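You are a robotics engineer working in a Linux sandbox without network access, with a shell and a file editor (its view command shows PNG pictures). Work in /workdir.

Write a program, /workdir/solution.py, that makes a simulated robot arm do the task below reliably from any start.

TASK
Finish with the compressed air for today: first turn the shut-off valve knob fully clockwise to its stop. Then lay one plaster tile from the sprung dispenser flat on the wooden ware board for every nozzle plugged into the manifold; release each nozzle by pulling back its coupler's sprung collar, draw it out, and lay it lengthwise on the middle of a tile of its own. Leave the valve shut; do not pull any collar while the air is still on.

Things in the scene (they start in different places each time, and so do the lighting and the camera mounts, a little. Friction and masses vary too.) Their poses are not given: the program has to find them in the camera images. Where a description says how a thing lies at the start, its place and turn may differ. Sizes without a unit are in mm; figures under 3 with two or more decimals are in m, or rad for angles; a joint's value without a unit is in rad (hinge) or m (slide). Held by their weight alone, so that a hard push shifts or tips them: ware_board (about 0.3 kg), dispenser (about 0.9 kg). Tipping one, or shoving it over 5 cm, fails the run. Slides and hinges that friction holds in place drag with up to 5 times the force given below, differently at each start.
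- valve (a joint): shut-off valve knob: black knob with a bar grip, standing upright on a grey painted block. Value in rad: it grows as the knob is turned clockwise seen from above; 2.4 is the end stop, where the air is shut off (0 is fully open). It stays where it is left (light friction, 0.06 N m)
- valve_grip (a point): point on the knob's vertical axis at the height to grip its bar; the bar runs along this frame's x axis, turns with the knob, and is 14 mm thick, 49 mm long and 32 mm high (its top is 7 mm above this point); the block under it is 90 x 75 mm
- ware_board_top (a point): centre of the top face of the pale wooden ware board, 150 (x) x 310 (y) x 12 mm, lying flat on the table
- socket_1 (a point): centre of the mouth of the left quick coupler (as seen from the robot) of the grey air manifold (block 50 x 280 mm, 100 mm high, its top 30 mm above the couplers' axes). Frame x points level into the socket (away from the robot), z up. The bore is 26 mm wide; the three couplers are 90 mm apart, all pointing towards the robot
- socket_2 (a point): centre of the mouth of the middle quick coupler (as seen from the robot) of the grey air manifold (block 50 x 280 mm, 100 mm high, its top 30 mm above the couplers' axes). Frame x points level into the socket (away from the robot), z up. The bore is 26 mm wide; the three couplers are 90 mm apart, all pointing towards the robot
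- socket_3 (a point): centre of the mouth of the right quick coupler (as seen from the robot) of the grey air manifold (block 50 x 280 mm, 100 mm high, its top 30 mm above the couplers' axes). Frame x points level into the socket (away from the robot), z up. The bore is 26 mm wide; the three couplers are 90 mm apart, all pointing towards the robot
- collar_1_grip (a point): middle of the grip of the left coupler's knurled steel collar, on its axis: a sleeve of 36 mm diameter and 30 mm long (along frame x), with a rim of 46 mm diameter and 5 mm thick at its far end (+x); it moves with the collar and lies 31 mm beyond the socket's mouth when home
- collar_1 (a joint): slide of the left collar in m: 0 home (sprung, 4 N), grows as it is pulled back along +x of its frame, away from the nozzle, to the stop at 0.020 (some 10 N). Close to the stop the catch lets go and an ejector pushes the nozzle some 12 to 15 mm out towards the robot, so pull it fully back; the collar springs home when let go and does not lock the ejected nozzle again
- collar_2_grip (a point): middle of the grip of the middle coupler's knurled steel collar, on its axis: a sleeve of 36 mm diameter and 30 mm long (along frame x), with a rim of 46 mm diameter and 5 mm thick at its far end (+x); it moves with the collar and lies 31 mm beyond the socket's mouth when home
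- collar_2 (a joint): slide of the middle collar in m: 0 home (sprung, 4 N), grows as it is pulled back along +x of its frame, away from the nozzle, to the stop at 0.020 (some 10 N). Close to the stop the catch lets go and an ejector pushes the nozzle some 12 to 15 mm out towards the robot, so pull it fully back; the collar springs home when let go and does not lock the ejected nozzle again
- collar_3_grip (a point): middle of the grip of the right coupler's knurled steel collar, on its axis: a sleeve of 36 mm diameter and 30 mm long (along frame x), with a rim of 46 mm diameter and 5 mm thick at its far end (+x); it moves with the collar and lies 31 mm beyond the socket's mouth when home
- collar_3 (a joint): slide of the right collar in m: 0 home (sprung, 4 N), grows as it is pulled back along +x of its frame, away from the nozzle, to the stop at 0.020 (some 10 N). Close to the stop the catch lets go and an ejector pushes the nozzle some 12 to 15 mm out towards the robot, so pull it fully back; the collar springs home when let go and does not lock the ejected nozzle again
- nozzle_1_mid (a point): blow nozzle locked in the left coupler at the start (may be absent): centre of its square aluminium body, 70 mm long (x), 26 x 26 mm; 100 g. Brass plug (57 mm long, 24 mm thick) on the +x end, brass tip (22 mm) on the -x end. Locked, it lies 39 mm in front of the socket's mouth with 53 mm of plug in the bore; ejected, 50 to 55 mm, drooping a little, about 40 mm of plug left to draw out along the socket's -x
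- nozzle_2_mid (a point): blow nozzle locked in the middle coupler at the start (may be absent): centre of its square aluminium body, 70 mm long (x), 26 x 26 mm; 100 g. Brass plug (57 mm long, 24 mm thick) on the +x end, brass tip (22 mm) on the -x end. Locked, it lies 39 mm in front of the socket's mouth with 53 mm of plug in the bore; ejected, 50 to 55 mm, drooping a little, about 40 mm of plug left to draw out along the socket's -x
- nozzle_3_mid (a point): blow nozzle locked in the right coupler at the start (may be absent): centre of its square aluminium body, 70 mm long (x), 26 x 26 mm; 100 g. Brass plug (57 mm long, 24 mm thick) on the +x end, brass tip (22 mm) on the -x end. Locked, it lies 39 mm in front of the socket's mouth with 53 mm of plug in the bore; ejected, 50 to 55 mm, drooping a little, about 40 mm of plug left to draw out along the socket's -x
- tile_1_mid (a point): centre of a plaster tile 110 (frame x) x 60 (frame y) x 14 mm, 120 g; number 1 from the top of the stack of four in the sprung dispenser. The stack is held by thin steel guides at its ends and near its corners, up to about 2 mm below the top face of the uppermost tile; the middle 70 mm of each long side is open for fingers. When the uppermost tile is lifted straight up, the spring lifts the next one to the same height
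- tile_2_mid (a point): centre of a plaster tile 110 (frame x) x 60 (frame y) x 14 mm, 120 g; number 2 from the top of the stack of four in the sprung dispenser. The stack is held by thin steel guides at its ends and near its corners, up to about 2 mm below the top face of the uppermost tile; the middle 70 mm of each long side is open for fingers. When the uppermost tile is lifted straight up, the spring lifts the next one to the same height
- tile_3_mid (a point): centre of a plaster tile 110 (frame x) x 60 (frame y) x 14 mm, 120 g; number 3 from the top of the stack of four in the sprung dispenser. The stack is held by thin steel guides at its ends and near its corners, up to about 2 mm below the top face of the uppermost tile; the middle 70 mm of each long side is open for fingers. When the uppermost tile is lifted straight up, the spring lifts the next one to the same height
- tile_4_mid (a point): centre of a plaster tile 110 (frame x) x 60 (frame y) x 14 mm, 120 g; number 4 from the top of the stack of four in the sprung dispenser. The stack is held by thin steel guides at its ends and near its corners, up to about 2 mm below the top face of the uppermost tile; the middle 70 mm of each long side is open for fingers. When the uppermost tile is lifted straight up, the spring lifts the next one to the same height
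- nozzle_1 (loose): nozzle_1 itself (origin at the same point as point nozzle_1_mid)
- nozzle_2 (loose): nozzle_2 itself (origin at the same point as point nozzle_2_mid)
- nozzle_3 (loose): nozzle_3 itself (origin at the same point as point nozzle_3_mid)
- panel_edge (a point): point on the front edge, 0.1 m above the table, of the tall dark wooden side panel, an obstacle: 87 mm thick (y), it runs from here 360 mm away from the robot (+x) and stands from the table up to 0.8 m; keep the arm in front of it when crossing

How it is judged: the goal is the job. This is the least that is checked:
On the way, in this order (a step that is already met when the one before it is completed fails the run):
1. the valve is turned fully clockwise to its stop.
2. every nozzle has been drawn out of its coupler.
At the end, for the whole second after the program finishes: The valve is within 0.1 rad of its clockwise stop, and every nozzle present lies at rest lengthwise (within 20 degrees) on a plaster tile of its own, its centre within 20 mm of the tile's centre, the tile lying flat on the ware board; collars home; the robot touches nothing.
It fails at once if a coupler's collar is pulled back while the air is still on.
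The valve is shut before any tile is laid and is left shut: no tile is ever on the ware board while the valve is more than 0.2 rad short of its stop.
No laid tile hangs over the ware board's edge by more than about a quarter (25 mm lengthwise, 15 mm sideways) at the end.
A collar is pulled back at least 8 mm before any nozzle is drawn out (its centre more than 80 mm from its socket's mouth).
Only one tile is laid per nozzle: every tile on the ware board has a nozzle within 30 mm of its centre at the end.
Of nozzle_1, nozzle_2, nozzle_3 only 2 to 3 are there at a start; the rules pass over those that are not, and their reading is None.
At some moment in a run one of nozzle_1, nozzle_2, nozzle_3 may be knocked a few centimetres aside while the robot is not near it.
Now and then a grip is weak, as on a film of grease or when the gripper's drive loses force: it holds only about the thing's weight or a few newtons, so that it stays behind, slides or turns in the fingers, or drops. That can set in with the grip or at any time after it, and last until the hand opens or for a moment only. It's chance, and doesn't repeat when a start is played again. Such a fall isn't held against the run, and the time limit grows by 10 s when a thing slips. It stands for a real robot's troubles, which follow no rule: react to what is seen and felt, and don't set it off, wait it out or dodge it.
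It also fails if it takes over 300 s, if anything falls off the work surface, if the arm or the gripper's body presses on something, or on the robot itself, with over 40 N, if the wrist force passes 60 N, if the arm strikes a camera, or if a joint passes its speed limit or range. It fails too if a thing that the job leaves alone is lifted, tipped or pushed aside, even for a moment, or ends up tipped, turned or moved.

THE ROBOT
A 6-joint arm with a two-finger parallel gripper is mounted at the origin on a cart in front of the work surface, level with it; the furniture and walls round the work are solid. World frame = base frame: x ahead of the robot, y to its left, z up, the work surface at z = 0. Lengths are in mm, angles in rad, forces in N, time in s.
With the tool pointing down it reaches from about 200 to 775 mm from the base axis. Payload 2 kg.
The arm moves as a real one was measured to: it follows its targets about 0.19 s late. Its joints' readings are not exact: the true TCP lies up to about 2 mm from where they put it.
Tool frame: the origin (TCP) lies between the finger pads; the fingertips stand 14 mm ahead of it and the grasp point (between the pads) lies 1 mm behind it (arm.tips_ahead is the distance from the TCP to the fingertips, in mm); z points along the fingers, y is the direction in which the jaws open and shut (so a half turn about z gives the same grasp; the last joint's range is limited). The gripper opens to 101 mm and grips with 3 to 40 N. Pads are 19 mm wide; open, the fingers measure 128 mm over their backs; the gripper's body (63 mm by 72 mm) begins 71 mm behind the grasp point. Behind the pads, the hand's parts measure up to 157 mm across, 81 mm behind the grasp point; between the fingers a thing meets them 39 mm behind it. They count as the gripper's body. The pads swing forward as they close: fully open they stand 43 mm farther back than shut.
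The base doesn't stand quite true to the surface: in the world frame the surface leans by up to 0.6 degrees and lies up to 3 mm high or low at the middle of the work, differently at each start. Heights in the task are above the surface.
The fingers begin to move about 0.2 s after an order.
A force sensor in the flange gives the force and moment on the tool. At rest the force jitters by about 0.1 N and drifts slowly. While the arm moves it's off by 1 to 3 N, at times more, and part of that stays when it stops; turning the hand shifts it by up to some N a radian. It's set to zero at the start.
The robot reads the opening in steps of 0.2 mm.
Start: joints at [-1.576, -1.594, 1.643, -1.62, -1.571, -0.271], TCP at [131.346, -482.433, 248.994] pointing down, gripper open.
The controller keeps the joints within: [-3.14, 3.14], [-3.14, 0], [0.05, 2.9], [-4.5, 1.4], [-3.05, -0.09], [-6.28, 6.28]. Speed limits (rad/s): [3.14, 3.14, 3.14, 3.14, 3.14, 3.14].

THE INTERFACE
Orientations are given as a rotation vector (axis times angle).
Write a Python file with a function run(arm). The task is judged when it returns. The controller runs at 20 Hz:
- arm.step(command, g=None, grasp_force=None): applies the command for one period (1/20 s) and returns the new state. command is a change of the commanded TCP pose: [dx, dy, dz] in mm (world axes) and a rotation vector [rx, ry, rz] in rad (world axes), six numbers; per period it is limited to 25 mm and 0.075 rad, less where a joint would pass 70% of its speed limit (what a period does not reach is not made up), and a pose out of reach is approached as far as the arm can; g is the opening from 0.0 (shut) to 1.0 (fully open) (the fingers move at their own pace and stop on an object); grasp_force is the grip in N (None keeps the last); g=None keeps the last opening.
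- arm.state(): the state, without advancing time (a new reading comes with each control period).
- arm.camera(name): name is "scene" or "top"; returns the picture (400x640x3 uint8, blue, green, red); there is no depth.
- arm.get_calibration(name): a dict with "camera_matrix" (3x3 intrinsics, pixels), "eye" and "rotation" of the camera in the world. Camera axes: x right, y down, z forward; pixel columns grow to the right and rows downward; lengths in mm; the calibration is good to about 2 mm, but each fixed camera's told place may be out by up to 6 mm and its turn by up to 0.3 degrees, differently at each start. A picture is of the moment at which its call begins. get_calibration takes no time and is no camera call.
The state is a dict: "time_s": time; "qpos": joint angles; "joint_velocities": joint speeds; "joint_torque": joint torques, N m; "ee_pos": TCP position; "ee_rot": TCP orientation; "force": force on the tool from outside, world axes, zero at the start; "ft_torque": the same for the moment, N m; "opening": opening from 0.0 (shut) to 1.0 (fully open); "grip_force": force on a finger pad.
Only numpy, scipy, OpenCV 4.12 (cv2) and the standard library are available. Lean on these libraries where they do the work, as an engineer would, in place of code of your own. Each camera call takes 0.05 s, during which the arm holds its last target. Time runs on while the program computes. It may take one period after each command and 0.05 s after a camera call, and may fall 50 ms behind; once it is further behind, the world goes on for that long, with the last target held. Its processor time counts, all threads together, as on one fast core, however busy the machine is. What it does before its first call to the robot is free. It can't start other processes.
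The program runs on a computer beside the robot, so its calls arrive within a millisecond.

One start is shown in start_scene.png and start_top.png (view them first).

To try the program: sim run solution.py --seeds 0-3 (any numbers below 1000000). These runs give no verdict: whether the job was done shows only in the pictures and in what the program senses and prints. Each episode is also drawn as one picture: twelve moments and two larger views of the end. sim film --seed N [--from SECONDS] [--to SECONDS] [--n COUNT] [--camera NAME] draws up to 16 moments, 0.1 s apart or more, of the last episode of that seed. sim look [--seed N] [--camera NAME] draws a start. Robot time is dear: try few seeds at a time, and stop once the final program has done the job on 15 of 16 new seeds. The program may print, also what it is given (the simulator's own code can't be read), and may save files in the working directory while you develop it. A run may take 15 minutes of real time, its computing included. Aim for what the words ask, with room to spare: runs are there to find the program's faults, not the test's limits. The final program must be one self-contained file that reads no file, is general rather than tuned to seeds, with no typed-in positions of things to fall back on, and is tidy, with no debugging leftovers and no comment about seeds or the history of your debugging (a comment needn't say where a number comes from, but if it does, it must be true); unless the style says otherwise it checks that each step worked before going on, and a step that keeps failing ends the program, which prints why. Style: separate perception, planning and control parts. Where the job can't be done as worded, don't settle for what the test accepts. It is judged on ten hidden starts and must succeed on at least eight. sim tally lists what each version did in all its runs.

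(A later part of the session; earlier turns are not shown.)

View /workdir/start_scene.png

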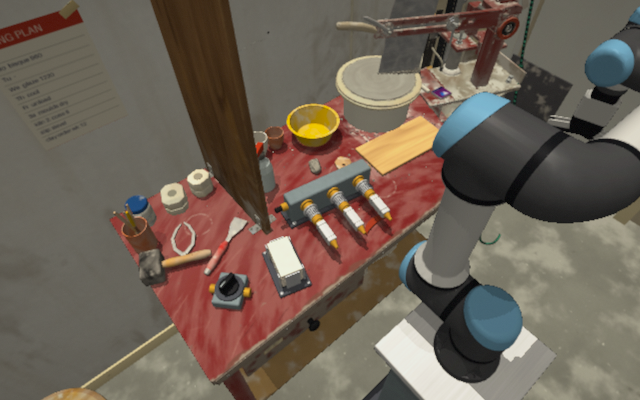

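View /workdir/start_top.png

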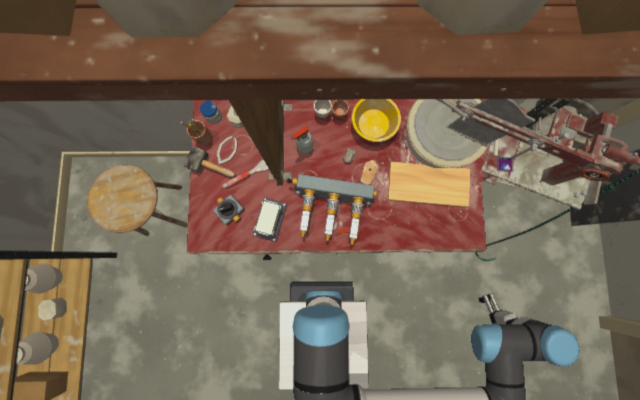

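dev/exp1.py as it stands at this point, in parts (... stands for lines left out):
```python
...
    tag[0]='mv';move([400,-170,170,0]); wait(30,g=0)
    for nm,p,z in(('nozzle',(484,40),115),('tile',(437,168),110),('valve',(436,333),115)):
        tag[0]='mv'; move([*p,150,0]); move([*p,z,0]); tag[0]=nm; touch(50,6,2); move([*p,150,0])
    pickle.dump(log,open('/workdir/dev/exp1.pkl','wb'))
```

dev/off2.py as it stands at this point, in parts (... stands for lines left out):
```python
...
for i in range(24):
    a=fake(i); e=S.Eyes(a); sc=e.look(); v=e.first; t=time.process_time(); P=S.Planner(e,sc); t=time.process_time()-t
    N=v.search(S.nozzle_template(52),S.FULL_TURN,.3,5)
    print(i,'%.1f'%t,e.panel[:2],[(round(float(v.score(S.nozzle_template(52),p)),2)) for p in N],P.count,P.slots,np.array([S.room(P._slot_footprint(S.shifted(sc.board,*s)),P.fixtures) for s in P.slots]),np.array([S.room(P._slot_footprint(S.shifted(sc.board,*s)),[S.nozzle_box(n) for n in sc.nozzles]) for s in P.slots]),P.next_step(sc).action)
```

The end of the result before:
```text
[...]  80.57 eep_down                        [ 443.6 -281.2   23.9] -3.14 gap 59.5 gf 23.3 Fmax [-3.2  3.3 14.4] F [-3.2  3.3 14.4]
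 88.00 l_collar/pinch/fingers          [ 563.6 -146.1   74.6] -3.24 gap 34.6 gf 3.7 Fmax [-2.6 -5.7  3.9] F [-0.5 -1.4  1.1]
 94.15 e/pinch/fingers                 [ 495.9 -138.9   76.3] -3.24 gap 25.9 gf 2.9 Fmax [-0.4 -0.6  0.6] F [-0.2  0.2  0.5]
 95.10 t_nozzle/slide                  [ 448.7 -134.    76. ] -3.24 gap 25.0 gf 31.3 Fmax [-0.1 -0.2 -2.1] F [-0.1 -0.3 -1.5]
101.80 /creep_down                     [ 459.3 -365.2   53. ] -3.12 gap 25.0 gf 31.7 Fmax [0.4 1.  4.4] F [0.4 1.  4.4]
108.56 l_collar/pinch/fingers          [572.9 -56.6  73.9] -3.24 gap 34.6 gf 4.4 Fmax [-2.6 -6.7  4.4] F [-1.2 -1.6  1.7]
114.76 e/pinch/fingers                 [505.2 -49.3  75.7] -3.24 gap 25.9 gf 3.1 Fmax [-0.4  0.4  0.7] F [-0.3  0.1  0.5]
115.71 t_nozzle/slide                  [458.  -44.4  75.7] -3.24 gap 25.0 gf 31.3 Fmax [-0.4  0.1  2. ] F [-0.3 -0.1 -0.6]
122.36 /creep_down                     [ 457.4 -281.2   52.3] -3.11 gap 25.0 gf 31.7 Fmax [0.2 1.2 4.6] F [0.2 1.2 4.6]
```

```bash
cd /workdir; python3 - <<'E'
import pickle,glob,itertools,numpy as np
np.set_printoptions(suppress=True,precision=3)
R=[]
for f in glob.glob('data/run_*.pkl'):
    L=pickle.load(open(f,'rb'))['log']; G=[(t,list(g)) for t,g in itertools.groupby(L,lambda l:l[0])]
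    for i,(t,g) in enumerate(G):
        if t=='unplug_nozzle/put/creep_down/tare':
            r=G[i+2][1][-1:]; m=lambda g,k:np.mean([l[2][k] for l in g],0)
            R.append(np.r_[m(g,'force')-m(r,'force'),m(g,'ft_torque')-m(r,'ft_torque')])
print(np.array(R),np.median(R,0))
E
```

```text
[[-0.149 -0.027 -0.963 -0.002  0.007  0.009]
 [-0.094 -0.156 -1.014  0.007  0.001 -0.001]
 [-0.095 -0.054 -0.94  -0.02  -0.     0.005]
 [-0.085 -0.071 -0.968 -0.02  -0.006 -0.015]
 [-0.173  0.013 -0.836 -0.011  0.003 -0.008]
 [ 0.229  0.059  1.498  0.25   0.003 -0.03 ]
 [ 0.061 -0.198 -0.996  0.001  0.003  0.005]
 [ 0.215 -0.31  -1.209 -0.006 -0.002 -0.001]
 [-0.134  0.055 -1.045  0.012  0.005  0.001]
 [ 0.223  0.183 -0.908  0.009 -0.006 -0.003]
 [ 0.013  0.088 -0.485  0.019 -0.015  0.008]
 [-0.285 -0.182 -0.632 -0.008  0.007  0.007]
 [-0.065 -0.219 -0.79  -0.005 -0.003 -0.01 ]] [-0.085 -0.054 -0.94  -0.002  0.001 -0.001]
```

```bash
cd /workdir; python3 - <<'E'
s=open('solution.py').read()
def rep(a,b):
    global s
    assert s.count(a)==1,(s.count(a),a); s=s.replace(a,b)
rep("    def look(self):\n        view = View","    def look(self, most_nozzles=len(SOCKETS_Y)):\n        view = View")
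rep("FULL_TURN, 0.62, len(SOCKETS_Y))","FULL_TURN, 0.5, most_nozzles)")
rep("PAD_W, FINGER_T = 19.0, 14.0\n","")
s=s[:s.index("# ======================================================================================\n# Planning")]
s+='''# ======================================================================================
# Planning
# ======================================================================================
class Box(namedtuple("Box", "pose x0 x1 half_width top")):
    """An upright block, for judging room."""

    def distance(self, points):
        x, y = to_local(self.pose, points).T
        return np.hypot(np.maximum(0, np.maximum(self.x0 - x, x - self.x1)),
                        np.maximum(0, np.abs(y) - self.half_width))

    def footprint(self):
        return to_world(self.pose, rect(self.x0, self.x1, -self.half_width, self.half_width, 4))


def board_box(pose):
    return Box(pose, -BOARD_L / 2, BOARD_L / 2, BOARD_W / 2, BOARD_H)


def tile_box(tile):
    return Box(tile.pose, -TILE_L / 2, TILE_L / 2, TILE_W / 2, tile.top)


def nozzle_box(nozzle):
    return Box(nozzle.pose, NOZZLE_TIP, NOZZLE_PLUG, NOZZLE_W / 2, nozzle.top)


def room(points, boxes):
    return min((box.distance(points).min() for box in boxes), default=np.inf)


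def highest(points, boxes):
    return max((box.top for box in boxes if box.distance(points).min() < 2), default=0.0)


def lowest_tips(pose, width, gap, boxes):
    """How low the fingertips can go on either side of a thing before the hand meets a box."""
    parts = ((mirrored(rect(-10, 10, width / 2 + 3, gap / 2 + 14), 1), 0),      # fingers
             (mirrored(rect(-16, 16, gap / 2, gap / 2 + 30, 4), 1), 38),        # knuckles
             (rect(-34, 34, -38, 38, 6), 68))                                   # body
    return max(highest(to_world(pose, points), boxes) - above_tips for points, above_tips in parts)


Kind = namedtuple("Kind", "name box width height symmetry depth force offsets")
TILE = Kind("tile", tile_box, TILE_W, TILE_H, np.pi, 9.0, 15.0, (0, -12, 12, -25, 25, -40, 40))
NOZZLE = Kind("nozzle", nozzle_box, NOZZLE_W, NOZZLE_W, 2 * np.pi, 19.0, 25.0,
              (NOZZLE_GRIP, 24, 5, -5, -15, -24))
RELEASE_SPARE = 12.0                                    # the jaws open by this much to let go
Grasp = namedtuple("Grasp", "offset gap depth")         # along the thing; jaws' gap; below its top
Step = namedtuple("Step", "action thing target")


class Planner:
    def __init__(self, eyes, scene):
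        self.camera, self.manifold, self.panel = eyes.camera, eyes.manifold, eyes.panel
        self.couplers = [Box(shifted(self.manifold, 0, y), 0, BLOCK_X, 23, SOCKET_Z + 23)
                         for y in SOCKETS_Y]
        self.fixtures = self.couplers + [
            Box(self.manifold, BLOCK_X, BLOCK_X + 50, 140, BLOCK_TOP),
            Box(eyes.valve, -45, 45, 55, 35), Box(eyes.valve, -25, 25, 25, KNOB_TOP),
            Box(eyes.dispenser, -62, 62, 37, STACK_TOP), Box(self.panel, 0, 360, 15, 800)]
        self.count = len(self.plugged(scene))
        if self.count == 0:
            raise Failure("no nozzle is to be seen in the manifold")
        self.slots = self._choose_slots(scene.board)

    # ---- where things are ------------------------------------------------------------
    def socket_of(self, nozzle):
        """(socket, the nozzle's x in the manifold's frame) if its plug seems to be in one."""
        pose = self.camera.at_height(nozzle, PLUGGED_TOP).pose
        x, y = to_local(self.manifold, pose[:2])
        socket = int(np.argmin(np.abs(np.subtract(SOCKETS_Y, y))))
        aligned = abs(y - SOCKETS_Y[socket]) < 7 and abs(wrap(pose[2] - self.manifold[2])) < 0.12
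        return (socket, x) if aligned and -NOZZLE_PLUG < x < LOCKED_X + 6 else None

    def plugged(self, scene):
        """The nozzles in sockets, the right-hand one first."""
        return sorted((n for n in scene.nozzles if self.socket_of(n)), key=self.socket_of, reverse=True)

    def nozzle_boxes(self, scene, but=None):
        return [nozzle_box(self.camera.at_height(n, PLUGGED_TOP + DROOP) if self.socket_of(n) else n)
                for n in scene.nozzles if n is not but]

    def obstacles(self, scene, but=None):
        """Everything known on the bench, except the thing `but`."""
        return (self.fixtures + [board_box(scene.board)] + self.nozzle_boxes(scene, but)
                + [tile_box(tile) for tile in scene.tiles if tile is not but])

    @staticmethod
    def lies_well(nozzle, tile):
        return (apart(nozzle.pose, tile.pose) < 11
                and abs(wrap(nozzle.pose[2] - tile.pose[2], np.pi)) < 0.17)

    @staticmethod
    def seated(tile, scene):
        """Whether the tile lies on the board, and not on another tile."""
        footprint = tile_box(tile).footprint()
        return (board_box(scene.board).distance(footprint).max() < 4
                and room(footprint, [tile_box(t) for t in scene.tiles if t is not tile]) > 0)

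    # ---- places on the board ---------------------------------------------------------
    @staticmethod
    def _slot_footprint(pose):
        """What a tile and the nozzle on it take up."""
        return to_world(pose, np.vstack([rect(-TILE_L / 2, TILE_L / 2, -TILE_W / 2, TILE_W / 2, 5),
                                         rect(TILE_L / 2, NOZZLE_PLUG, -12, 12, 5)]))

    def _choose_slots(self, board):
        """A row of places in the board's frame, well spaced and clear of the couplers.

        The row lies a little towards the robot, as the plugs stick out at the back.
        """
        xs, ys = (-6, -13), range(-116, 117, 2)
        clear = {(x, y): min(20, room(self._slot_footprint(shifted(board, x, y)), self.fixtures))
                 for x in xs for y in ys}
        rows = [[(x, first + pitch * i) for i in range(self.count)]
                for x in xs for first in ys for pitch in range(86, 103, 2)
                if first + pitch * (self.count - 1) <= ys[-1]]

        def merit(row):
            x, y = np.transpose(row)
            return (min(clear[slot] for slot in row) + 0.02 * x[0]
                    + 0.3 * min(np.diff(y), default=0) - 0.2 * np.abs(y).max())
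        return max(rows, key=merit)

    def free_slot(self, scene, but=None):
        """The pose of the first place in the row at which a tile can be laid now, or None."""
        things = self.nozzle_boxes(scene) + [tile_box(t) for t in scene.tiles if t is not but]
        for slot in self.slots:
            pose = shifted(scene.board, *slot)
            if (room(self._slot_footprint(pose), things) > 4
                    and lowest_tips(pose, TILE_W, TILE_W + RELEASE_SPARE, things) < BOARD_H + 3):
                return pose
        return None

    def in_slot(self, tile, scene):
        return (abs(wrap(tile.pose[2] - scene.board[2], np.pi)) < 0.15
                and any(apart(tile.pose, shifted(scene.board, *slot)) < 12 for slot in self.slots))

    def bed_for(self, nozzle, scene):
        """The pose for the nozzle on a free tile, or None.

        Tiles are filled from the right, so that no nozzle is carried over another.
        """
        others = self.nozzle_boxes(scene, but=nozzle) + self.fixtures
        beds = []
        for tile in scene.tiles:
            yaw = scene.board[2] + wrap(tile.pose[2] - scene.board[2], np.pi)
            ways = [pose for pose in (np.r_[tile.pose[:2], yaw], np.r_[tile.pose[:2], yaw + np.pi])
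                    if room(Box(pose, NOZZLE_TIP, NOZZLE_PLUG, 18, 0).footprint(), others) > 0
                    and lowest_tips(shifted(pose, NOZZLE_GRIP), NOZZLE_W, NOZZLE_W + RELEASE_SPARE,
                                    others) < BOARD_H + TILE_H + 4]
            if self.seated(tile, scene):
                beds += ways[:1]
        if self.socket_of(nozzle):
            return min(beds, key=lambda pose: pose[1], default=None)
        return min(beds, key=lambda pose: apart(pose, nozzle.pose), default=None)

    # ---- grasps and routes -----------------------------------------------------------
    def grasp(self, kind, thing, obstacles):
        """The best grasp from above that leaves the hand room, or None."""
        options = []
        for rank, offset in enumerate(kind.offsets):
            for spare in (22, 16, 10):
                floor = lowest_tips(shifted(thing.pose, offset), kind.width, kind.width + spare, obstacles)
                depth = min(kind.depth, thing.top - floor - 2.5)
                if depth >= 5:
                    options.append((depth - 1.5 * rank + 0.1 * spare, Grasp(offset, kind.width + spare, depth)))
        return max(options)[1] if options else None

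    def can_grasp(self, kind, thing, scene):
        """Whether there is room for the hand, if the thing rests on the bench, board or a tile."""
        obstacles = self.obstacles(scene, but=thing)
        low = [box for box in obstacles if box.top <= BOARD_H + TILE_H]
        top = highest(to_world(thing.pose, rect(-30, 30, -10, 10, 5)), low) + kind.height
        return self.grasp(kind, self.camera.at_height(thing, top), obstacles) is not None

    def way_out(self, nozzle):
        """How far the nozzle must go away from the manifold before it can be lifted."""
        footprint = nozzle_box(nozzle).footprint()
        if nozzle.top > PLUGGED_TOP + NOZZLE_W / 2 or room(footprint, self.couplers) > 8:
            return 0.0
        return max(0.0, to_local(self.manifold, footprint)[:, 0].max() + 14)

    def route(self, start, end):
        """Waypoints from start to end that stay in front of the panel."""
        limit = self.panel[0] - 110
        points = []
        for y in sorted(self.panel[1] + np.array([-70, 70]), reverse=bool(start[1] > end[1])):
            if (start[1] - y) * (end[1] - y) < 0:
                x = start[0] + (end[0] - start[0]) * (y - start[1]) / (end[1] - start[1])
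                points.append((min(x, limit), y))
        return points + [tuple(end[:2])]

    # ---- what to do next -------------------------------------------------------------
    def next_step(self, scene, given_up):
        """The most urgent step that is possible now, or None when the job is done."""
        seated = [tile for tile in scene.tiles if self.seated(tile, scene)]
        waiting = [n for n in scene.nozzles
                   if self.socket_of(n) or not any(self.lies_well(n, tile) for tile in seated)]
        astray = [n for n in waiting if not self.socket_of(n)]
        bare = [tile for tile in scene.tiles
                if room(to_world(tile.pose, rect(-45, 45, -20, 20, 5)), self.nozzle_boxes(scene)) > 0]

        def nozzle_steps(action, nozzles):
            return [Step(action, n, self.bed_for(n, scene)) for n in nozzles]

        steps = nozzle_steps("move nozzle", [n for n in astray if self.can_grasp(NOZZLE, n, scene)])
        for tile in bare:
            if not (self.seated(tile, scene) and self.in_slot(tile, scene)):
                if self.can_grasp(TILE, tile, scene):
                    steps.append(Step("move tile", tile, self.free_slot(scene, but=tile)))
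        if len(seated) < self.count and scene.stack is not None:
            steps.append(Step("fetch tile", scene.stack, self.free_slot(scene)))
        steps += nozzle_steps("unplug nozzle", self.plugged(scene))
        steps += nozzle_steps("move nozzle", astray)
        surplus = [] if waiting or len(scene.nozzles) < self.count else [
            tile for tile in bare if room(tile_box(tile).footprint(), [board_box(scene.board)]) == 0]
        steps += [Step("return tile", tile, scene.stack and scene.stack.pose) for tile in surplus]

        for step in steps:
            if step.target is not None and step.action not in given_up:
                return step
        if len(scene.nozzles) < self.count:
            raise Mishap("a nozzle is not to be seen")
        if waiting:
            raise Mishap("a nozzle has no free tile, and none can be laid")
        if surplus:
            raise Mishap("a spare tile cannot be taken off the board")
        return None


# ======================================================================================
# Control
# ======================================================================================
PERIOD = 0.05
FULL_GAP = 101.0
STIFFNESS = 9.0         # N/mm, roughly, of the arm pressing sideways on something rigid
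CREEP = 10.0            # mm/s, slow enough to stop on a rigid contact
YAW_RANGE = 4.4         # keeps the last joint within its limits anywhere on the bench


class LinearEstimate:
    """Coefficients with a zero-mean prior, improved by one scalar measurement at a time."""

    def __init__(self, spreads):
        self.value, self.covariance = np.zeros(len(spreads)), np.diag(np.square(spreads))

    def update(self, row, measured, spread):
        gain = self.covariance @ row / (row @ self.covariance @ row + spread ** 2)
        self.value = self.value + gain * (measured - row @ self.value)
        self.covariance = self.covariance - np.outer(gain, row @ self.covariance)


class Registration:
    """The camera's error in plan (shift, scale, turn) and the bench's height and lean."""

    def __init__(self, centre):
        self.centre = centre[:2]
        self.plan = LinearEstimate([4.0, 4.0, 0.003, 0.003])
        self.level = LinearEstimate([2.5, 0.006, 0.006])

    def _rows(self, xy):
        dx, dy = xy[:2] - self.centre
        return np.array([[1, 0, dx, -dy], [0, 1, dy, dx]]), np.array([1, dx, dy])

    def xy(self, seen):
        return seen[:2] + self._rows(seen)[0] @ self.plan.value

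    def z(self, seen, height):
        return height + self._rows(seen)[1] @ self.level.value

    def z_margin(self, seen):
        """How far out a z given for this place may be."""
        row = self._rows(seen)[1]
        return 3 + 2.5 * np.sqrt(row @ self.level.covariance @ row)

    def found_at(self, seen, xy, direction, spread=1.0):
        """What was seen at `seen` lies at `xy`, as far as `direction` is concerned."""
        self.plan.update(direction @ self._rows(seen)[0], direction @ (xy[:2] - seen[:2]), spread)

    def felt_at(self, seen, height, z):
        """A face of known height was touched at `z`."""
        if abs(z - self.z(seen, height)) < self.z_margin(seen):
            self.level.update(self._rows(seen)[1], z - height, 0.8)


class Robot:
    """The arm with its tool pointing down. Its target is (x, y, z of the TCP, yaw)."""

    def __init__(self, arm):
        self.arm, self.state = arm, arm.state()
        axes = Rotation.from_rotvec(self.state["ee_rot"]).as_matrix()
        self.target = np.r_[self.state["ee_pos"], np.arctan2(axes[1, 0], axes[0, 0])]
        self.zero_force, self.zero_twist = np.zeros(3), 0.0
        self.held = None        # width of the thing that should be between the fingers

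    # ---- senses ----------------------------------------------------------------------
    @property
    def position(self):
        return np.array(self.state["ee_pos"])

    @property
    def gap(self):
        return self.state["opening"] * FULL_GAP

    @property
    def force(self):
        return self.state["force"] - self.zero_force

    @property
    def twist(self):
        return self.state["ft_torque"][2] - self.zero_twist

    @property
    def across(self):
        """The direction in which the jaws move."""
        return unit(self.target[3] + np.pi / 2)

    def tips_below(self, gap):
        """How far the fingertips are below the TCP; they swing back on an arc as they open."""
        link, offset = 56.0, 4.0
        return (self.arm.tips_ahead - np.sqrt(link ** 2 - offset ** 2)
                + np.sqrt(link ** 2 - (gap / 2 + offset) ** 2))

    def tare(self):
        self.settle()
        readings = [self.step() for _ in range(3)]
        self.zero_force = np.mean([s["force"] for s in readings], axis=0)
        self.zero_twist = np.mean([s["ft_torque"][2] for s in readings])

    # ---- motion ----------------------------------------------------------------------
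    def step(self, change=(0, 0, 0, 0), gap=None, grip=None):
        opening = None if gap is None else min(gap / FULL_GAP, 1.0)
        self.state = self.arm.step([*change[:3], 0, 0, change[3]], opening, grip)
        self.target = self.target + change
        if self.held is not None and self.gap < self.held - 4:
            self.held = None
            raise Mishap("the load slipped out of the fingers")
        return self.state

    def wait(self, seconds):
        for _ in range(round(seconds / PERIOD)):
            self.step()

    def settle(self):
        """Wait for the arm to catch up with its target."""
        self.wait(0.1)
        for _ in range(20):
            before = self.position
            self.step()
            if (np.linalg.norm(self.position - before) < 0.08
                    and np.abs(self.state["joint_velocities"]).max() < 0.015):
                return

    def halt(self):
        """Take back what the lagging arm has not yet done."""
        while np.linalg.norm(lag := self.position - self.target[:3]) > 20:
            self.step(np.r_[lag * 20 / np.linalg.norm(lag), 0])
        self.step(np.r_[lag, 0])

    def glide(self, *waypoints, speed=320.0, limit=15.0):
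        """Move smoothly through waypoints; a force that grows by `limit` stops the move."""
        path = np.vstack([self.target, *waypoints])
        legs = np.diff(path, axis=0)
        durations = np.maximum(np.linalg.norm(legs[:, :3], axis=1) / speed, np.abs(legs[:, 3]))
        times = np.r_[0, np.cumsum(durations + 1e-6)]
        ramp = int(np.clip(speed / 40, 3, 8))
        ticks = np.arange(-ramp, np.ceil(times[-1] / PERIOD) + ramp + 1) * PERIOD
        samples = np.column_stack([np.interp(ticks, times, column) for column in path.T])
        samples = ndimage.uniform_filter1d(samples, ramp, axis=0, mode="nearest")
        start = self.force
        for change in np.diff(samples, axis=0):
            if np.abs(change).max() > 1e-9:
                self.step(change)
                if (np.linalg.norm(self.force - start) > limit
                        and np.linalg.norm(self.force) > np.linalg.norm(start)):
                    self.halt()
                    raise Mishap("the hand met something on its way")

    def shift(self, dx=0.0, dy=0.0, dz=0.0, **options):
        self.glide(self.target + (dx, dy, dz, 0), **options)

    def to_z(self, z, **options):
        self.shift(dz=z - self.target[2], **options)

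    def nearest_yaw(self, yaw, symmetry=np.pi):
        """Of the hand yaws that come to the same, the quickest to reach."""
        yaw = self.target[3] + wrap(yaw - self.target[3], symmetry)
        return yaw - symmetry * np.sign(yaw) if abs(yaw) > YAW_RANGE else yaw

    def creep_down(self, z, threshold=2.5):
        """Sink slowly to z. Return the z at which something was met first, or None."""
        self.tare()
        while self.target[2] > z + 1e-6:
            self.step((0, 0, -min(CREEP * PERIOD, self.target[2] - z), 0))
            if self.force[2] > threshold or (self.held is None and self.state["grip_force"] > 0.1):
                met = self.position[2]
                self.step((0, 0, met + 0.5 - self.target[2], 0))
                return met
        return None

    def give(self, gain, but=None):
        """A small move that eases the force on the hand, except along the direction `but`."""
        force = self.force if but is None else self.force - (self.force @ but) * but
        force = np.sign(force) * np.maximum(np.abs(force) - 1.0, 0)
        return np.clip(force * gain / STIFFNESS, -0.5, 0.5)

    def slide(self, direction, distance, speed, limit):
        """Move a gripped thing along its guide, yielding sideways. False if it resists."""
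        direction = np.r_[direction, 0]
        for _ in range(round(distance / (speed * PERIOD))):
            self.step(np.r_[direction * speed * PERIOD + self.give(0.06, but=direction), 0])
            if -self.force @ direction > limit:
                self.step(np.r_[(self.position - self.target[:3]) @ direction * direction, 0])
                return False
        return True

    # ---- fingers ---------------------------------------------------------------------
    def fingers(self, gap, grip=None):
        """Send the fingers to a gap and wait until they are there or stand still."""
        self.step(gap=gap, grip=grip)
        gaps = [self.gap]
        while abs(self.gap - gap) > 0.5 and len(gaps) < 60 and (len(gaps) < 9 or np.ptp(gaps[-3:]) > 0.3):
            self.step()
            gaps.append(self.gap)

    def pinch(self, width, grip, slack=3.0):
        """Close lightly, move across until the thing is midway between the fingers, then grip."""
        self.tare()
        self.fingers(0, 3.0)
        for _ in range(4):
            side = self.force[:2] @ self.across
            if abs(side) < 2.0:
                break
            offset = np.sign(side) * np.clip(self.gap - width, 0, 24) / 2 + side / STIFFNESS
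            self.shift(*(offset * self.across), speed=20, limit=25)
            self.wait(0.3)
        self.step(grip=grip)
        self.wait(0.4)
        if not width - 3 < self.gap < width + slack:
            raise Mishap(f"the fingers closed to {self.gap:.0f} mm instead of {width:.0f} mm")
        if self.state["grip_force"] < 0.4 * grip:
            raise Mishap("the grip is weak")

    def release(self, gap):
        self.held = None
        self.fingers(gap, 15.0)


class Job:
    PARK_X, PARK_Y = 225.0, 330.0       # with the hand here the top camera sees the whole bench
    RETRIES = 4

    def __init__(self, arm):
        self.robot = Robot(arm)
        self.eyes = Eyes(arm)
        self.scene = self.eyes.look()
        self.planner = Planner(self.eyes, self.scene)
        self.world = Registration(self.eyes.manifold)
        for other in self.eyes.valve_from_side:
            for direction in np.eye(2):
                self.world.found_at(self.eyes.valve, other, direction, spread=4.5)
        self.stack_z = None             # robot's z of the uppermost tile's top, once felt
        self.manifold_felt = False
        self.stack_upset = False        # a tile may have fallen back onto the dispenser
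        self.tile_dropped = False       # a tile may lie where the camera cannot make it out

    def say(self, text):
        print(f"{self.robot.state['time_s']:5.1f} s  {text}")

    # ---- building blocks -------------------------------------------------------------
    def travel(self, xy, yaw, z):
        """Rise to z if need be, and go to xy on that level."""
        robot = self.robot
        if robot.target[2] < z - 1:
            robot.to_z(z, speed=150)
        start = robot.target
        points = self.planner.route(start, xy)
        lengths = np.linalg.norm(np.diff([start[:2], *points], axis=0), axis=1) + 1e-6
        robot.glide(*(np.r_[point, start[2:] + share * ((z, yaw) - start[2:])]
                      for point, share in zip(points, np.cumsum(lengths) / lengths.sum())))

    def hover(self, pose, gap, yaw=None):
        """Bring the empty hand over a pose, with its jaws across it."""
        robot = self.robot
        robot.step(gap=gap, grip=10.0)
        self.travel(self.world.xy(pose), robot.nearest_yaw(pose[2]) if yaw is None else yaw,
                    self.world.z(pose, CARRY) + robot.tips_below(0))
        robot.fingers(gap)

    def look(self):
        robot = self.robot
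        self.travel((self.PARK_X, np.copysign(self.PARK_Y, robot.target[1])), robot.target[3],
                    max(robot.target[2], CARRY + robot.tips_below(0)))
        robot.settle()
        self.scene = self.eyes.look(self.planner.count)

    def feel_top(self, pose, at_most, at_least):
        """Touch a thing's top with the shut fingers; return the robot's z there, or None."""
        robot = self.robot
        self.hover(pose, 0)
        margin, tips = self.world.z_margin(pose), robot.tips_below(0)
        robot.to_z(self.world.z(pose, at_most + margin) + tips, speed=100)
        met = robot.creep_down(self.world.z(pose, at_least - margin) + tips)
        robot.shift(dz=8, speed=80)
        return None if met is None else met - tips

    def feel_level(self, name, pose, height):
        """Touch a top of known height, to learn how high the bench lies there."""
        z = self.feel_top(pose, height, height)
        if z is None:
            raise Mishap(f"the {name} was not felt where it was seen")
        self.world.felt_at(pose, height, z)
        return z

    def straddle(self, z, careful):
        """Lower the open fingers round a thing; with care, feeling for what may be in the way."""
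        robot = self.robot
        if not careful:
            robot.to_z(z, speed=100)
        elif (met := robot.creep_down(z)) is not None:
            raise Mishap(f"the fingers met something {met - z:.0f} mm above their goal")

    def take(self, kind, pose, grasp, top_z, careful=False):
        """Grip a thing from above; return how far its underside then is below the TCP."""
        robot = self.robot
        robot.fingers(grasp.gap)
        robot.glide(np.r_[self.world.xy(shifted(pose, grasp.offset)), robot.target[2:]], speed=100)
        self.straddle(top_z - grasp.depth + robot.tips_below(kind.width), careful)
        robot.pinch(kind.width, kind.force, slack=12.0 if careful and kind is NOZZLE else 3.0)
        robot.held = kind.width
        return robot.target[2] - (top_z - kind.height)

    def put(self, kind, pose, grasp, hang, target, height):
        """Carry the thing taken at `pose` to `target` and set it down on a face at `height`.

        Return the robot's z of that face, as felt.
        """
        robot = self.robot
        yaw = robot.nearest_yaw(robot.target[3] + target[2] - pose[2], kind.symmetry)
        laid = np.r_[target[:2], pose[2] + yaw - robot.target[3]]
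        self.travel(self.world.xy(shifted(laid, grasp.offset)), yaw, self.world.z(target, CARRY) + hang)
        rest, margin = self.world.z(target, height) + hang, self.world.z_margin(target)
        try:
            robot.to_z(rest + NOZZLE_W + 2, speed=90, limit=6)
            met = robot.creep_down(rest - margin - 4)
        except Mishap:
            if robot.held is None:
                raise
            met = robot.position[2]
        if met is not None and met > rest + margin:
            robot.step(grip=4.0)        # it has turned or slid in the fingers: let it settle back
            met = robot.creep_down(rest, threshold=12) or rest
        robot.release(kind.width + RELEASE_SPARE)
        if met is None:
            raise Mishap(f"the {kind.name} did not touch down")
        return met - hang

    def let_go(self):
        """After a mishap: set down whatever is held, and free the fingers."""
        robot = self.robot
        if robot.held is not None:
            with suppress(Mishap):
                robot.creep_down(robot.tips_below(robot.held))
        robot.release(robot.gap + RELEASE_SPARE)

    # ---- the valve -------------------------------------------------------------------
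    def turn_valve(self):
        """Turn the knob clockwise until its stop is felt, following its axis by force."""
        robot, valve, value = self.robot, self.eyes.valve, self.scene.valve_value
        if value is None:
            raise Mishap("the pointer is not to be seen")
        self.hover(valve, BAR_W + 34, yaw=wrap(valve[2] - value, np.pi))
        robot.to_z(self.world.z(valve, KNOB_TOP - 18) + robot.tips_below(BAR_W), speed=80)
        robot.pinch(BAR_W, 40.0)
        self.world.found_at(valve, robot.position, robot.across)
        start, expected = robot.target[3], VALVE_STOP - value
        for _ in range(round(20 / PERIOD)):
            turned = start - robot.target[3]
            if robot.twist > 0.5 or turned > expected + 0.3 or robot.gap > BAR_W + 4:
                break
            rate = 0.12 if turned > expected - 0.15 else min(0.5, 0.15 + turned)
            rate *= np.clip(1.5 - np.linalg.norm(robot.force) / 12, 0, 1)
            robot.step(np.r_[robot.give(0.12), -rate * PERIOD])
        if robot.twist <= 0.5:
            raise Mishap("the stop was not felt")
        robot.release(BAR_W + 26)
        robot.pinch(BAR_W, 10.0)        # a second direction fixes the knob's axis
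        self.world.found_at(valve, robot.position, robot.across)
        robot.release(BAR_W + 26)

    def shut_valve(self):
        """The valve counts as shut when the stop was felt and the pointer is seen there."""
        for _ in range(self.RETRIES):
            self.say("shut valve")
            try:
                self.turn_valve()
                self.look()
                if (self.scene.valve_value or 0) > VALVE_STOP - 0.2:
                    return
                self.say("shut valve: the pointer is not seen at the stop")
            except Mishap as mishap:
                self.say(f"shut valve: {mishap}")
                self.let_go()
                self.look()
        raise Failure("the valve could not be shut")

    # ---- tiles and nozzles -----------------------------------------------------------
    def fetch_tile(self, tile, target):
        robot = self.robot
        grasp = Grasp(0, TILE_W + 16, TILE.depth)
        if self.stack_z is None:
            top_z = self.stack_z = self.feel_level("tile stack", tile.pose, STACK_TOP)
        elif self.stack_upset:
            felt = self.feel_top(tile.pose, STACK_TOP + TILE_H + 8, STACK_TOP + 4)
            top_z = max(self.stack_z, felt or self.stack_z)
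        else:
            top_z = self.stack_z
            self.hover(tile.pose, grasp.gap)
        hang = self.take(TILE, tile.pose, grasp, top_z, careful=self.stack_upset)
        if not self.stack_upset:
            self.world.found_at(tile.pose, robot.position, robot.across, spread=1.5)
        try:
            robot.shift(dz=20, speed=30, limit=8)
            self.world.felt_at(target, BOARD_H, self.put(TILE, tile.pose, grasp, hang, target, BOARD_H))
        except Mishap:
            self.stack_upset = self.tile_dropped = True
            raise

    def pull_collar(self, socket):
        """Pull the collar to its stop, and let it go home."""
        robot = self.robot
        collar = shifted(self.eyes.manifold, COLLAR_X, SOCKETS_Y[socket])
        axis = unit(collar[2])
        self.hover(collar, COLLAR_D + 16)
        self.straddle(self.world.z(collar, SOCKET_Z - 9) + robot.tips_below(COLLAR_D), self.tile_dropped)
        robot.pinch(COLLAR_D, 30.0)
        self.world.found_at(collar, robot.position, robot.across)
        home = robot.position
        stopped = robot.slide(axis, COLLAR_TRAVEL - 3, 20, 25) and not robot.slide(axis, 16, 4, 20)
        robot.wait(0.4)
        robot.shift(*(-min((robot.position - home)[:2] @ axis, COLLAR_TRAVEL) * axis), speed=40)
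        robot.release(COLLAR_D + RELEASE_SPARE)
        if not stopped:
            raise Mishap("the collar was not felt to reach its stop")

    def draw_and_lay(self, nozzle, grasp, hang, target):
        """With the nozzle gripped: draw it clear of the couplers and lay it on its tile."""
        robot = self.robot
        if not robot.slide(-unit(self.eyes.manifold[2]), self.planner.way_out(nozzle), 20, 20):
            raise Mishap("the nozzle does not come out")
        robot.shift(dz=12, speed=20, limit=6)
        self.put(NOZZLE, nozzle.pose, grasp, hang, target, BOARD_H + TILE_H)

    def unplug_nozzle(self, nozzle, target):
        manifold = self.eyes.manifold
        socket, x = self.planner.socket_of(nozzle)
        if x < EJECTED_X - 8:           # partly drawn, or lying under the socket: feel which
            self.move_nozzle(nozzle, target)
            return
        if not self.manifold_felt:
            self.feel_level("manifold", shifted(manifold, BLOCK_X + 14), BLOCK_TOP)
            self.manifold_felt = True
        grasp = Grasp(NOZZLE_GRIP, NOZZLE_W + 22, NOZZLE.depth)
        locked = x > LOCKED_X - 8
        pose = shifted(manifold, EJECTED_X if locked else x, SOCKETS_Y[socket])
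        if locked:
            self.pull_collar(socket)
        else:
            self.hover(shifted(pose, grasp.offset), grasp.gap)
        hang = self.take(NOZZLE, pose, grasp, self.world.z(pose, PLUGGED_TOP), careful=not locked)
        self.draw_and_lay(Thing(pose, PLUGGED_TOP), grasp, hang, target)

    def take_loose(self, kind, thing):
        """Pick up a thing that has fallen or been knocked, feeling first how high it lies."""
        obstacles = self.planner.obstacles(self.scene, but=thing)
        under = highest(kind.box(thing).footprint(), obstacles)
        top_z = self.feel_top(thing.pose, min(under + kind.height + 12, CARRY), kind.height)
        if top_z is None:
            raise Mishap(f"the {kind.name} was not felt where it was seen")
        thing = self.eyes.camera.at_height(thing, top_z - self.world.z(thing.pose, 0))
        grasp = (self.planner.grasp(kind, thing, obstacles)
                 or Grasp(kind.offsets[0], kind.width + 10, kind.depth / 2))
        return thing, grasp, self.take(kind, thing.pose, grasp, top_z, careful=True)

    def move_nozzle(self, nozzle, target):
        self.draw_and_lay(*self.take_loose(NOZZLE, nozzle), target)

    def move_tile(self, tile, target, height=BOARD_H):
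        tile, grasp, hang = self.take_loose(TILE, tile)
        self.robot.shift(dz=15, speed=20, limit=6)
        self.put(TILE, tile.pose, grasp, hang, target, height)

    def return_tile(self, tile, target):
        self.move_tile(tile, target, STACK_TOP)

    # ---- the whole job ---------------------------------------------------------------
    def run(self):
        """Shut the valve, then look and act in turn until the picture shows the job done."""
        self.shut_valve()
        actions = {"fetch tile": self.fetch_tile, "move tile": self.move_tile,
                   "return tile": self.return_tile, "unplug nozzle": self.unplug_nozzle,
                   "move nozzle": self.move_nozzle}
        tries = Counter()
        while True:
            action = "plan"
            try:
                step = self.planner.next_step(self.scene, ["move tile"] if tries["move tile"] >= 3 else [])
                if step is None:
                    return
                action = step.action
                if tries[action] >= self.planner.count + self.RETRIES:
                    raise Failure(f"'{action}' keeps failing")
                self.say(action)
                actions[action](step.thing, step.target)
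            except Mishap as mishap:
                if action == "plan" and tries[action] >= self.RETRIES:
                    raise
                self.say(f"{action}: {mishap}")
                self.let_go()
            tries[action] += 1
            self.look()


def run(arm):
    try:
        job = Job(arm)
        job.run()
    except (Failure, Mishap) as reason:
        print(f"Stopped: {reason}")
        return
    print(f"Done: the valve is shut and {job.planner.count} nozzles lie on their tiles.")
    if len(job.scene.tiles) > job.planner.count:
        print("A dropped tile still lies on the bench.")
'''
rep("from collections import Counter, namedtuple\n","from collections import Counter, namedtuple\nfrom contextlib import suppress\n")
rep("NOZZLE_GRIP = 15.0 ","PLUGGED_TOP = SOCKET_Z + NOZZLE_W / 2 - DROOP\nNOZZLE_GRIP = 15.0 ")
open('solution.py','w').write(s)
E
sed -i 's/P.next_step(sc)/P.next_step(sc,[])/' dev/off2.py; (cd dev; python3 off2.py | cut -c1-150)
cat > dev/inject.py <<'E'
# faults: (tag substring, which entry into that tag, ticks after entry, kind, arg)
import sys; sys.path.insert(0,'/workdir/dev'); sys.dont_write_bytecode=True
import numpy as np, wrap, json
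S=wrap.S
def run(arm):
    eye=arm.get_calibration('top')['eye']; plan=json.load(open('/workdir/dev/faults.json'))
    import pickle
    seed=[k for k in plan if np.allclose(pickle.load(open(f'/workdir/data/seed{k}.pkl','rb'))['top_cal']['eye'],eye)][0]
    F=[dict(tag=f[0],n=f[1],t=f[2],kind=f[3],seen=0,since=None,last=False) for f in plan[seed] if f[3]!='misplace']
    M={(f[0],f[1]):f[2] for f in plan[seed] if f[3]=='misplace'}; cnt={'tile':0,'nozzle':0}
    op=S.Job.put
    def put(self,kind,pose,grasp,hang,target,height):
        cnt[kind.name]+=1; d=M.get((kind.name,cnt[kind.name]))
        if d: print('   INJECT misplace',d); target=S.shifted(target,d[0],d[1])+(0,0,d[2])
        return op(self,kind,pose,grasp,hang,target,height)
    S.Job.put=put
    st={'reclose':0}
    def hook(p,tag,rob,c,g,f):
        for x in F:
            on=x['tag'] in tag
            if on and not x['last']: x['seen']+=1; x['since']=0
            x['last']=on
            if on:
                if x['seen']==x['n'] and x['since']==x['t']:
                    print('   INJECT',x['kind'],tag,rob.position); g=(rob.gap+14)/101; st['reclose']=5
                x['since']+=1
        if st['reclose']:
            st['reclose']-=1
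            if st['reclose']==0 and g is None: g=0.
        return c,g,f
    try: wrap.run(arm,hook)
    finally: S.Job.put=op
E
cat > dev/faults.json <<'E'
{"2":[["fetch_tile/put/travel/glide",1,16,"drop"],["unplug_nozzle/draw_and_lay/put/travel/to_z",1,4,"drop"],["nozzle",3,[10,35,0.3],"misplace"]],
 "3":[["fetch_tile/put/travel/to_z",1,3,"drop"],["fetch_tile/put/to_z",2,2,"drop"],["unplug_nozzle/draw_and_lay/put/travel/glide",1,14,"drop"]],
 "14":[["fetch_tile/put/travel/glide",2,4,"drop"],["nozzle",1,[-35,0,0],"misplace"],["unplug_nozzle/draw_and_lay/put/to_z",2,1,"drop"]]}
E
sim run dev/inject.py --seeds 2,3,14
```

```text
0 0.1 [592. 158.] [0.83, 0.82, 0.81] 3 [(-6, -102), (-6, 0), (-6, 102)] [307.67 208.41 107.19] [302.28 200.28  98.29] fetch tile
1 0.1 [592.   165.26] [0.82, 0.79] 2 [(-6, -52), (-6, 50)] [189.   99.5] [288.47 187.27] fetch tile
2 0.1 [584.   171.14] [0.86, 0.82] 2 [(-6, -52), (-6, 50)] [201.29 108.03] [210.12 108.47] fetch tile
3 0.1 [592. 162.] [0.84, 0.8] 2 [(-6, -52), (-6, 50)] [204.33 102.34] [241.55 139.55] fetch tile
4 0.1 [592.   160.86] [0.87, 0.86] 2 [(-6, -52), (-6, 50)] [137.75  69.37] [169.37  76.03] fetch tile
5 0.1 [596.   161.78] [0.88, 0.88, 0.86] 3 [(-6, -102), (-6, 0), (-6, 102)] [274.51 172.52  70.54] [339.52 237.84 136.62] fetch tile
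6 0.1 [600.   162.59] [0.73, 0.72, 0.72] 3 [(-6, -102), (-6, 0), (-6, 102)] [253.27 155.18  63.71] [288.26 186.68  85.1 ] fetch tile
7 0.1 [588. 162.] [0.84, 0.83] 2 [(-13, -100), (-13, 2)] [97.51 21.31] [116.92  18.02] fetch tile
8 0.1 [600.   157.82] [0.83, 0.82] 2 [(-6, -52), (-6, 50)] [228.11 126.11] [254.97 153.15] fetch tile
9 0.1 [588.   166.74] [0.84, 0.83, 0.81] 3 [(-13, -108), (-13, -22), (-13, 64)] [191.98 106.1   21.26] [188.16 102.16  16.23] fetch tile
10 0.1 [596.   162.67] [0.82, 0.8] 2 [(-6, -52), (-6, 50)] [228.71 129.71] [320.57 218.57] fetch tile
11 0.1 [584.  161.6] [0.85, 0.81, 0.8] 3 [(-6, -102), (-6, 0), (-6, 102)] [269.44 168.25  69.48] [302.44 200.5   98.6 ] fetch tile
12 0.1 [592.   158.59] [0.82, 0.81, 0.81] 3 [(-6, -102), (-6, 0), (-6, 102)] [272.24 171.67  71.73] [317.17 215.17 113.17] fetch tile
13 0.1 [588.   161.78] [0.78, 0.77] 2 [(-6, -52), (-6, 50)] [164.55  75.19] [185.04  84.39] fetch tile
14 0.1 [596.   166.67] [0.86, 0.85] 2 [(-6, -52), (-6, 50)] [288.48 192.63] [312.4  210.42] fetch tile
15 0.1 [584. 162.] [0.8, 0.79] 2 [(-6, -52), (-6, 50)] [222.48 121.76] [257.02 155.14] fetch tile
16 0.1 [592.   166.59] [0.86, 0.84] 2 [(-6, -52), (-6, 50)] [248.84 147.16] [306.76 204.76] fetch tile
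17 0.1 [596.   165.78] [0.81, 0.78] 2 [(-6, -52), (-6, 50)] [178.5   82.09] [187.7   85.86] fetch tile
18 0.1 [592.   158.67] [0.86, 0.82] 2 [(-6, -52), (-6, 50)] [266.71 164.72] [328.57 226.57] fetch tile
19 0.1 [584.   164.75] [0.82, 0.8, 0.8] 3 [(-6, -102), (-6, 0), (-6, 102)] [287.1  185.13  83.23] [333.43 231.44 129.44] fetch tile
20 0.1 [592.   155.69] [0.78, 0.78] 2 [(-6, -52), (-6, 50)] [219.94 117.95] [244.83 142.96] fetch tile
21 0.1 [596.   161.18] [0.78, 0.76, 0.75] 3 [(-6, -102), (-6, 0), (-6, 102)] [288.44 186.44  84.46] [323.6 221.6 119.6] fetch tile
22 0.1 [584.   164.86] [0.88, 0.87, 0.86] 3 [(-6, -102), (-6, 0), (-6, 102)] [326.82 228.76 130.77] [370.65 268.99 167.75] fetch tile
23 0.1 [592. 158.] [0.84, 0.84, 0.83] 3 [(-13, -116), (-13, -30), (-13, 56)] [158.57  82.31   9.07] [171.25  85.82   0.4 ] fetch tile
seed 2: ran (173.85 s, 4.95 s of it while the program computed)
  peaks (forces smoothed over 0.04 s; joint_speed as a share of its limit): {'wrist_N': 23.63, 'joint_speed': 0.39}
  printed:
      0.0 s  shut valve
       look 18.1 valve 2.48 stack [-0.02  0.07 -0.  ] tiles noz s2:-41 s0:-41
     18.1 s  fetch tile
       look 37.2 valve 2.48 stack [ 0.03  0.01 -0.  ] tiles [-13.22 -52.16   0.02] noz s2:-41 s0:-41
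     37.2 s  fetch tile
       look 53.5 valve 2.48 stack [-0.01 -0.03  0.  ] tiles [-13.16  49.16   0.02] [-13.12 -52.07   0.02] noz s2:-41 s0:-41
     53.5 s  unplug nozzle
       look 80.5 valve 2.48 stack [-0.01 -0.03  0.  ] tiles [-13.26 -52.44   0.03] [-13.53  50.75  -0.01] noz [-48.4    6.08  -0.1 ] s0:-41
     80.5 s  move nozzle
       look 100.0 valve 2.48 stack [-0.02 -0.07  0.  ] tiles [-13.07 -52.15   0.02] [-13.72  50.11   0.01] noz [-13.59  50.88  -0.02] s0:-41
    100.0 s  unplug nozzle
    111.4 s  unplug nozzle: the grip is weak
       look 114.5 valve 2.48 stack [-0.01 -0.06  0.  ] tiles [-13.11 -52.15   0.02] [-13.77  50.09   0.01] noz [-13.57  50.94  -0.02] s0:-56
    114.5 s  unplug nozzle
    125.1 s  unplug nozzle: the grip is weak
       look 128.2 valve 2.48 stack [-0.06 -0.06  0.  ] tiles [-13.06 -52.19   0.02] [-13.77  50.11   0.01] noz [-13.58  50.86  -0.02] s0:-56
    128.2 s  unplug nozzle
       INJECT misplace [10, 35, 0.3]
       look 150.8 valve 2.48 stack [-0.01 -0.06  0.  ] tiles [-13.06 -52.91   0.01] [-13.78  50.52   0.  ] noz [-9.31  3.49 -0.15] [-13.53  50.94  -0.02]
    150.8 s  move nozzle
       look 171.8 valve 2.48 stack [-0.02 -0.02  0.  ] tiles [-13.38 -52.2    0.02] [-13.72  50.05   0.01] noz [-12.98 -52.06   0.  ] [-13.48  50.92  -0.02]
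    Done: the valve is shut and 2 nozzles lie on their tiles.
    reg [-3.78 -3.44 -2.38  1.8 ] [-1.16  2.75  5.79] slots [(-6, -52), (-6, 50)]
    /workdir/data/run_935658706494.pkl
seed 3: ran (230.52 s, 6.12 s of it while the program computed)
  peaks (forces smoothed over 0.04 s; joint_speed as a share of its limit): {'wrist_N': 55.28, 'joint_speed': 0.37}
  printed:
      0.0 s  shut valve
       look 16.9 valve 2.48 stack [-0.07  0.07  0.  ] tiles noz s2:-40 s1:-41
     16.9 s  fetch tile
       look 36.3 valve 2.48 stack [-0.02 -0.02 -0.  ] tiles [ -5.64 -51.75   0.02] noz s2:-40 s1:-41
     36.3 s  fetch tile
       look 52.1 valve 2.48 stack [ 0.25 -0.16  0.  ] tiles [-6.18 50.19  0.02] [ -5.77 -51.73   0.02] noz s2:-41 s1:-41
     52.1 s  unplug nozzle
     65.7 s  unplug nozzle: the grip is weak
       look 68.4 valve 2.48 stack [ 0.18 -0.14  0.  ] tiles [-6.15 50.16  0.02] [ -5.75 -51.7    0.02] noz s2:-55 s1:-41
     68.4 s  unplug nozzle
     83.7 s  unplug nozzle: the hand met something on its way
       look 87.2 valve 2.48 stack [ 0.22 -0.09  0.  ] tiles [-6.15 50.23  0.02] [ -3.21 -51.23  -0.03] noz [-7.6   1.67 -0.12] s1:-41
     87.2 s  move nozzle
       look 108.7 valve 2.48 stack [ 0.19 -0.14  0.  ] tiles [ -3.18 -50.2   -0.03] [-6.2  50.24  0.02] noz [-7.36 50.82  0.01] s1:-41
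    108.7 s  unplug nozzle
    125.0 s  unplug nozzle: the hand met something on its way
       look 128.4 valve 2.48 stack [ 0.25 -0.16  0.  ] tiles [ -5.22 -48.69  -0.  ] [-6.52 50.34  0.02] noz [-4.44 68.8  -0.66] [-163.01   47.04   -0.2 ]
    128.4 s  move nozzle
       look 149.8 valve 2.48 stack [ 0.2  -0.14  0.  ] tiles [ -5.28 -48.62  -0.  ] [-6.4  50.34  0.02] noz [-163.06   47.02   -0.2 ] [-7.65 50.98  0.01]
    149.8 s  move nozzle
    162.0 s  move nozzle: the grip is weak
       look 164.8 valve 2.48 stack [ 0.26 -0.17  0.  ] tiles [ -5.16 -48.64  -0.  ] [-6.4  50.34  0.02] noz [-162.65   46.27   -0.22] [-7.58 51.06  0.02]
    164.8 s  move nozzle
    177.1 s  move nozzle: the grip is weak
       look 179.9 valve 2.48 stack [ 0.17 -0.1   0.  ] tiles [ -5.28 -48.62  -0.  ] [-6.38 50.57  0.01] noz [-162.68   45.78   -0.24] [-7.66 50.98  0.02]
    179.9 s  move nozzle
    194.7 s  move nozzle: the hand met something on its way
       look 207.4 valve 2.48 stack [ 0.19 -0.11 -0.  ] tiles [-6.22 50.26  0.02] [ -4.98 -48.66  -0.  ] noz [-20.58 -42.23   0.04] [-7.42 51.03  0.01]
    207.4 s  move nozzle
       look 228.4 valve 2.48 stack [ 0.25 -0.14  0.  ] tiles [-6.21 50.34  0.02] [ -5.11 -48.67  -0.  ] noz [ -5.16 -48.47  -0.02] [-7.43 51.01  0.01]
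    Done: the valve is shut and 2 nozzles lie on their tiles.
    reg [ 1.14  2.91  0.83 -0.33] [-2.03  1.49  0.75] slots [(-6, -52), (-6, 50)]
    /workdir/data/run_29919644680.pkl
seed 14: ran (128.09 s, 3.54 s of it while the program computed)
  peaks (forces smoothed over 0.04 s; joint_speed as a share of its limit): {'wrist_N': 24.03, 'joint_speed': 0.38}
  printed:
      0.0 s  shut valve
       look 20.1 valve 2.48 stack [-0.02  0.01  0.  ] tiles noz s1:-41 s2:-41
     20.1 s  fetch tile
       look 38.9 valve 2.48 stack [-0.06 -0.03  0.  ] tiles [ -7.73 -49.31   0.  ] noz s1:-41 s2:-41
     38.9 s  fetch tile
       look 55.3 valve 2.48 stack [-0.22  0.01  0.  ] tiles [ -7.69 -49.27   0.  ] [-8.27 52.48 -0.01] noz s2:-41 s1:-41
     55.3 s  unplug nozzle
       INJECT misplace [-35, 0, 0]
       look 82.8 valve 2.48 stack [-0.26 -0.   -0.  ] tiles [-8.39 52.44 -0.01] noz [-42.71 -49.33   0.01] s1:-41
     82.8 s  move nozzle
       look 102.2 valve 2.48 stack [-0.09  0.03  0.  ] tiles [ -7.54 -49.3    0.  ] [-8.36 52.33 -0.01] noz [-8.08 52.72 -0.01] s1:-41
    102.2 s  unplug nozzle
       look 126.1 valve 2.5 stack [-0.22  0.01  0.  ] tiles [-8.18 52.41 -0.01] [ -7.41 -49.27   0.  ] noz [-7.87 52.81 -0.01] [ -6.3  -49.48  -0.  ]
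    Done: the valve is shut and 2 nozzles lie on their tiles.
    reg [ 3.44 -7.45  0.72 -1.46] [ 0.65 -0.01 -3.33] slots [(-6, -52), (-6, 50)]
    /workdir/data/run_864821291860.pkl
seed 2 drawn, picture: /workdir/pics/film_35_2.png
seed 3 drawn, picture: /workdir/pics/film_35_3.png
seed 14 drawn, picture: /workdir/pics/film_35_14.png
3 run
```

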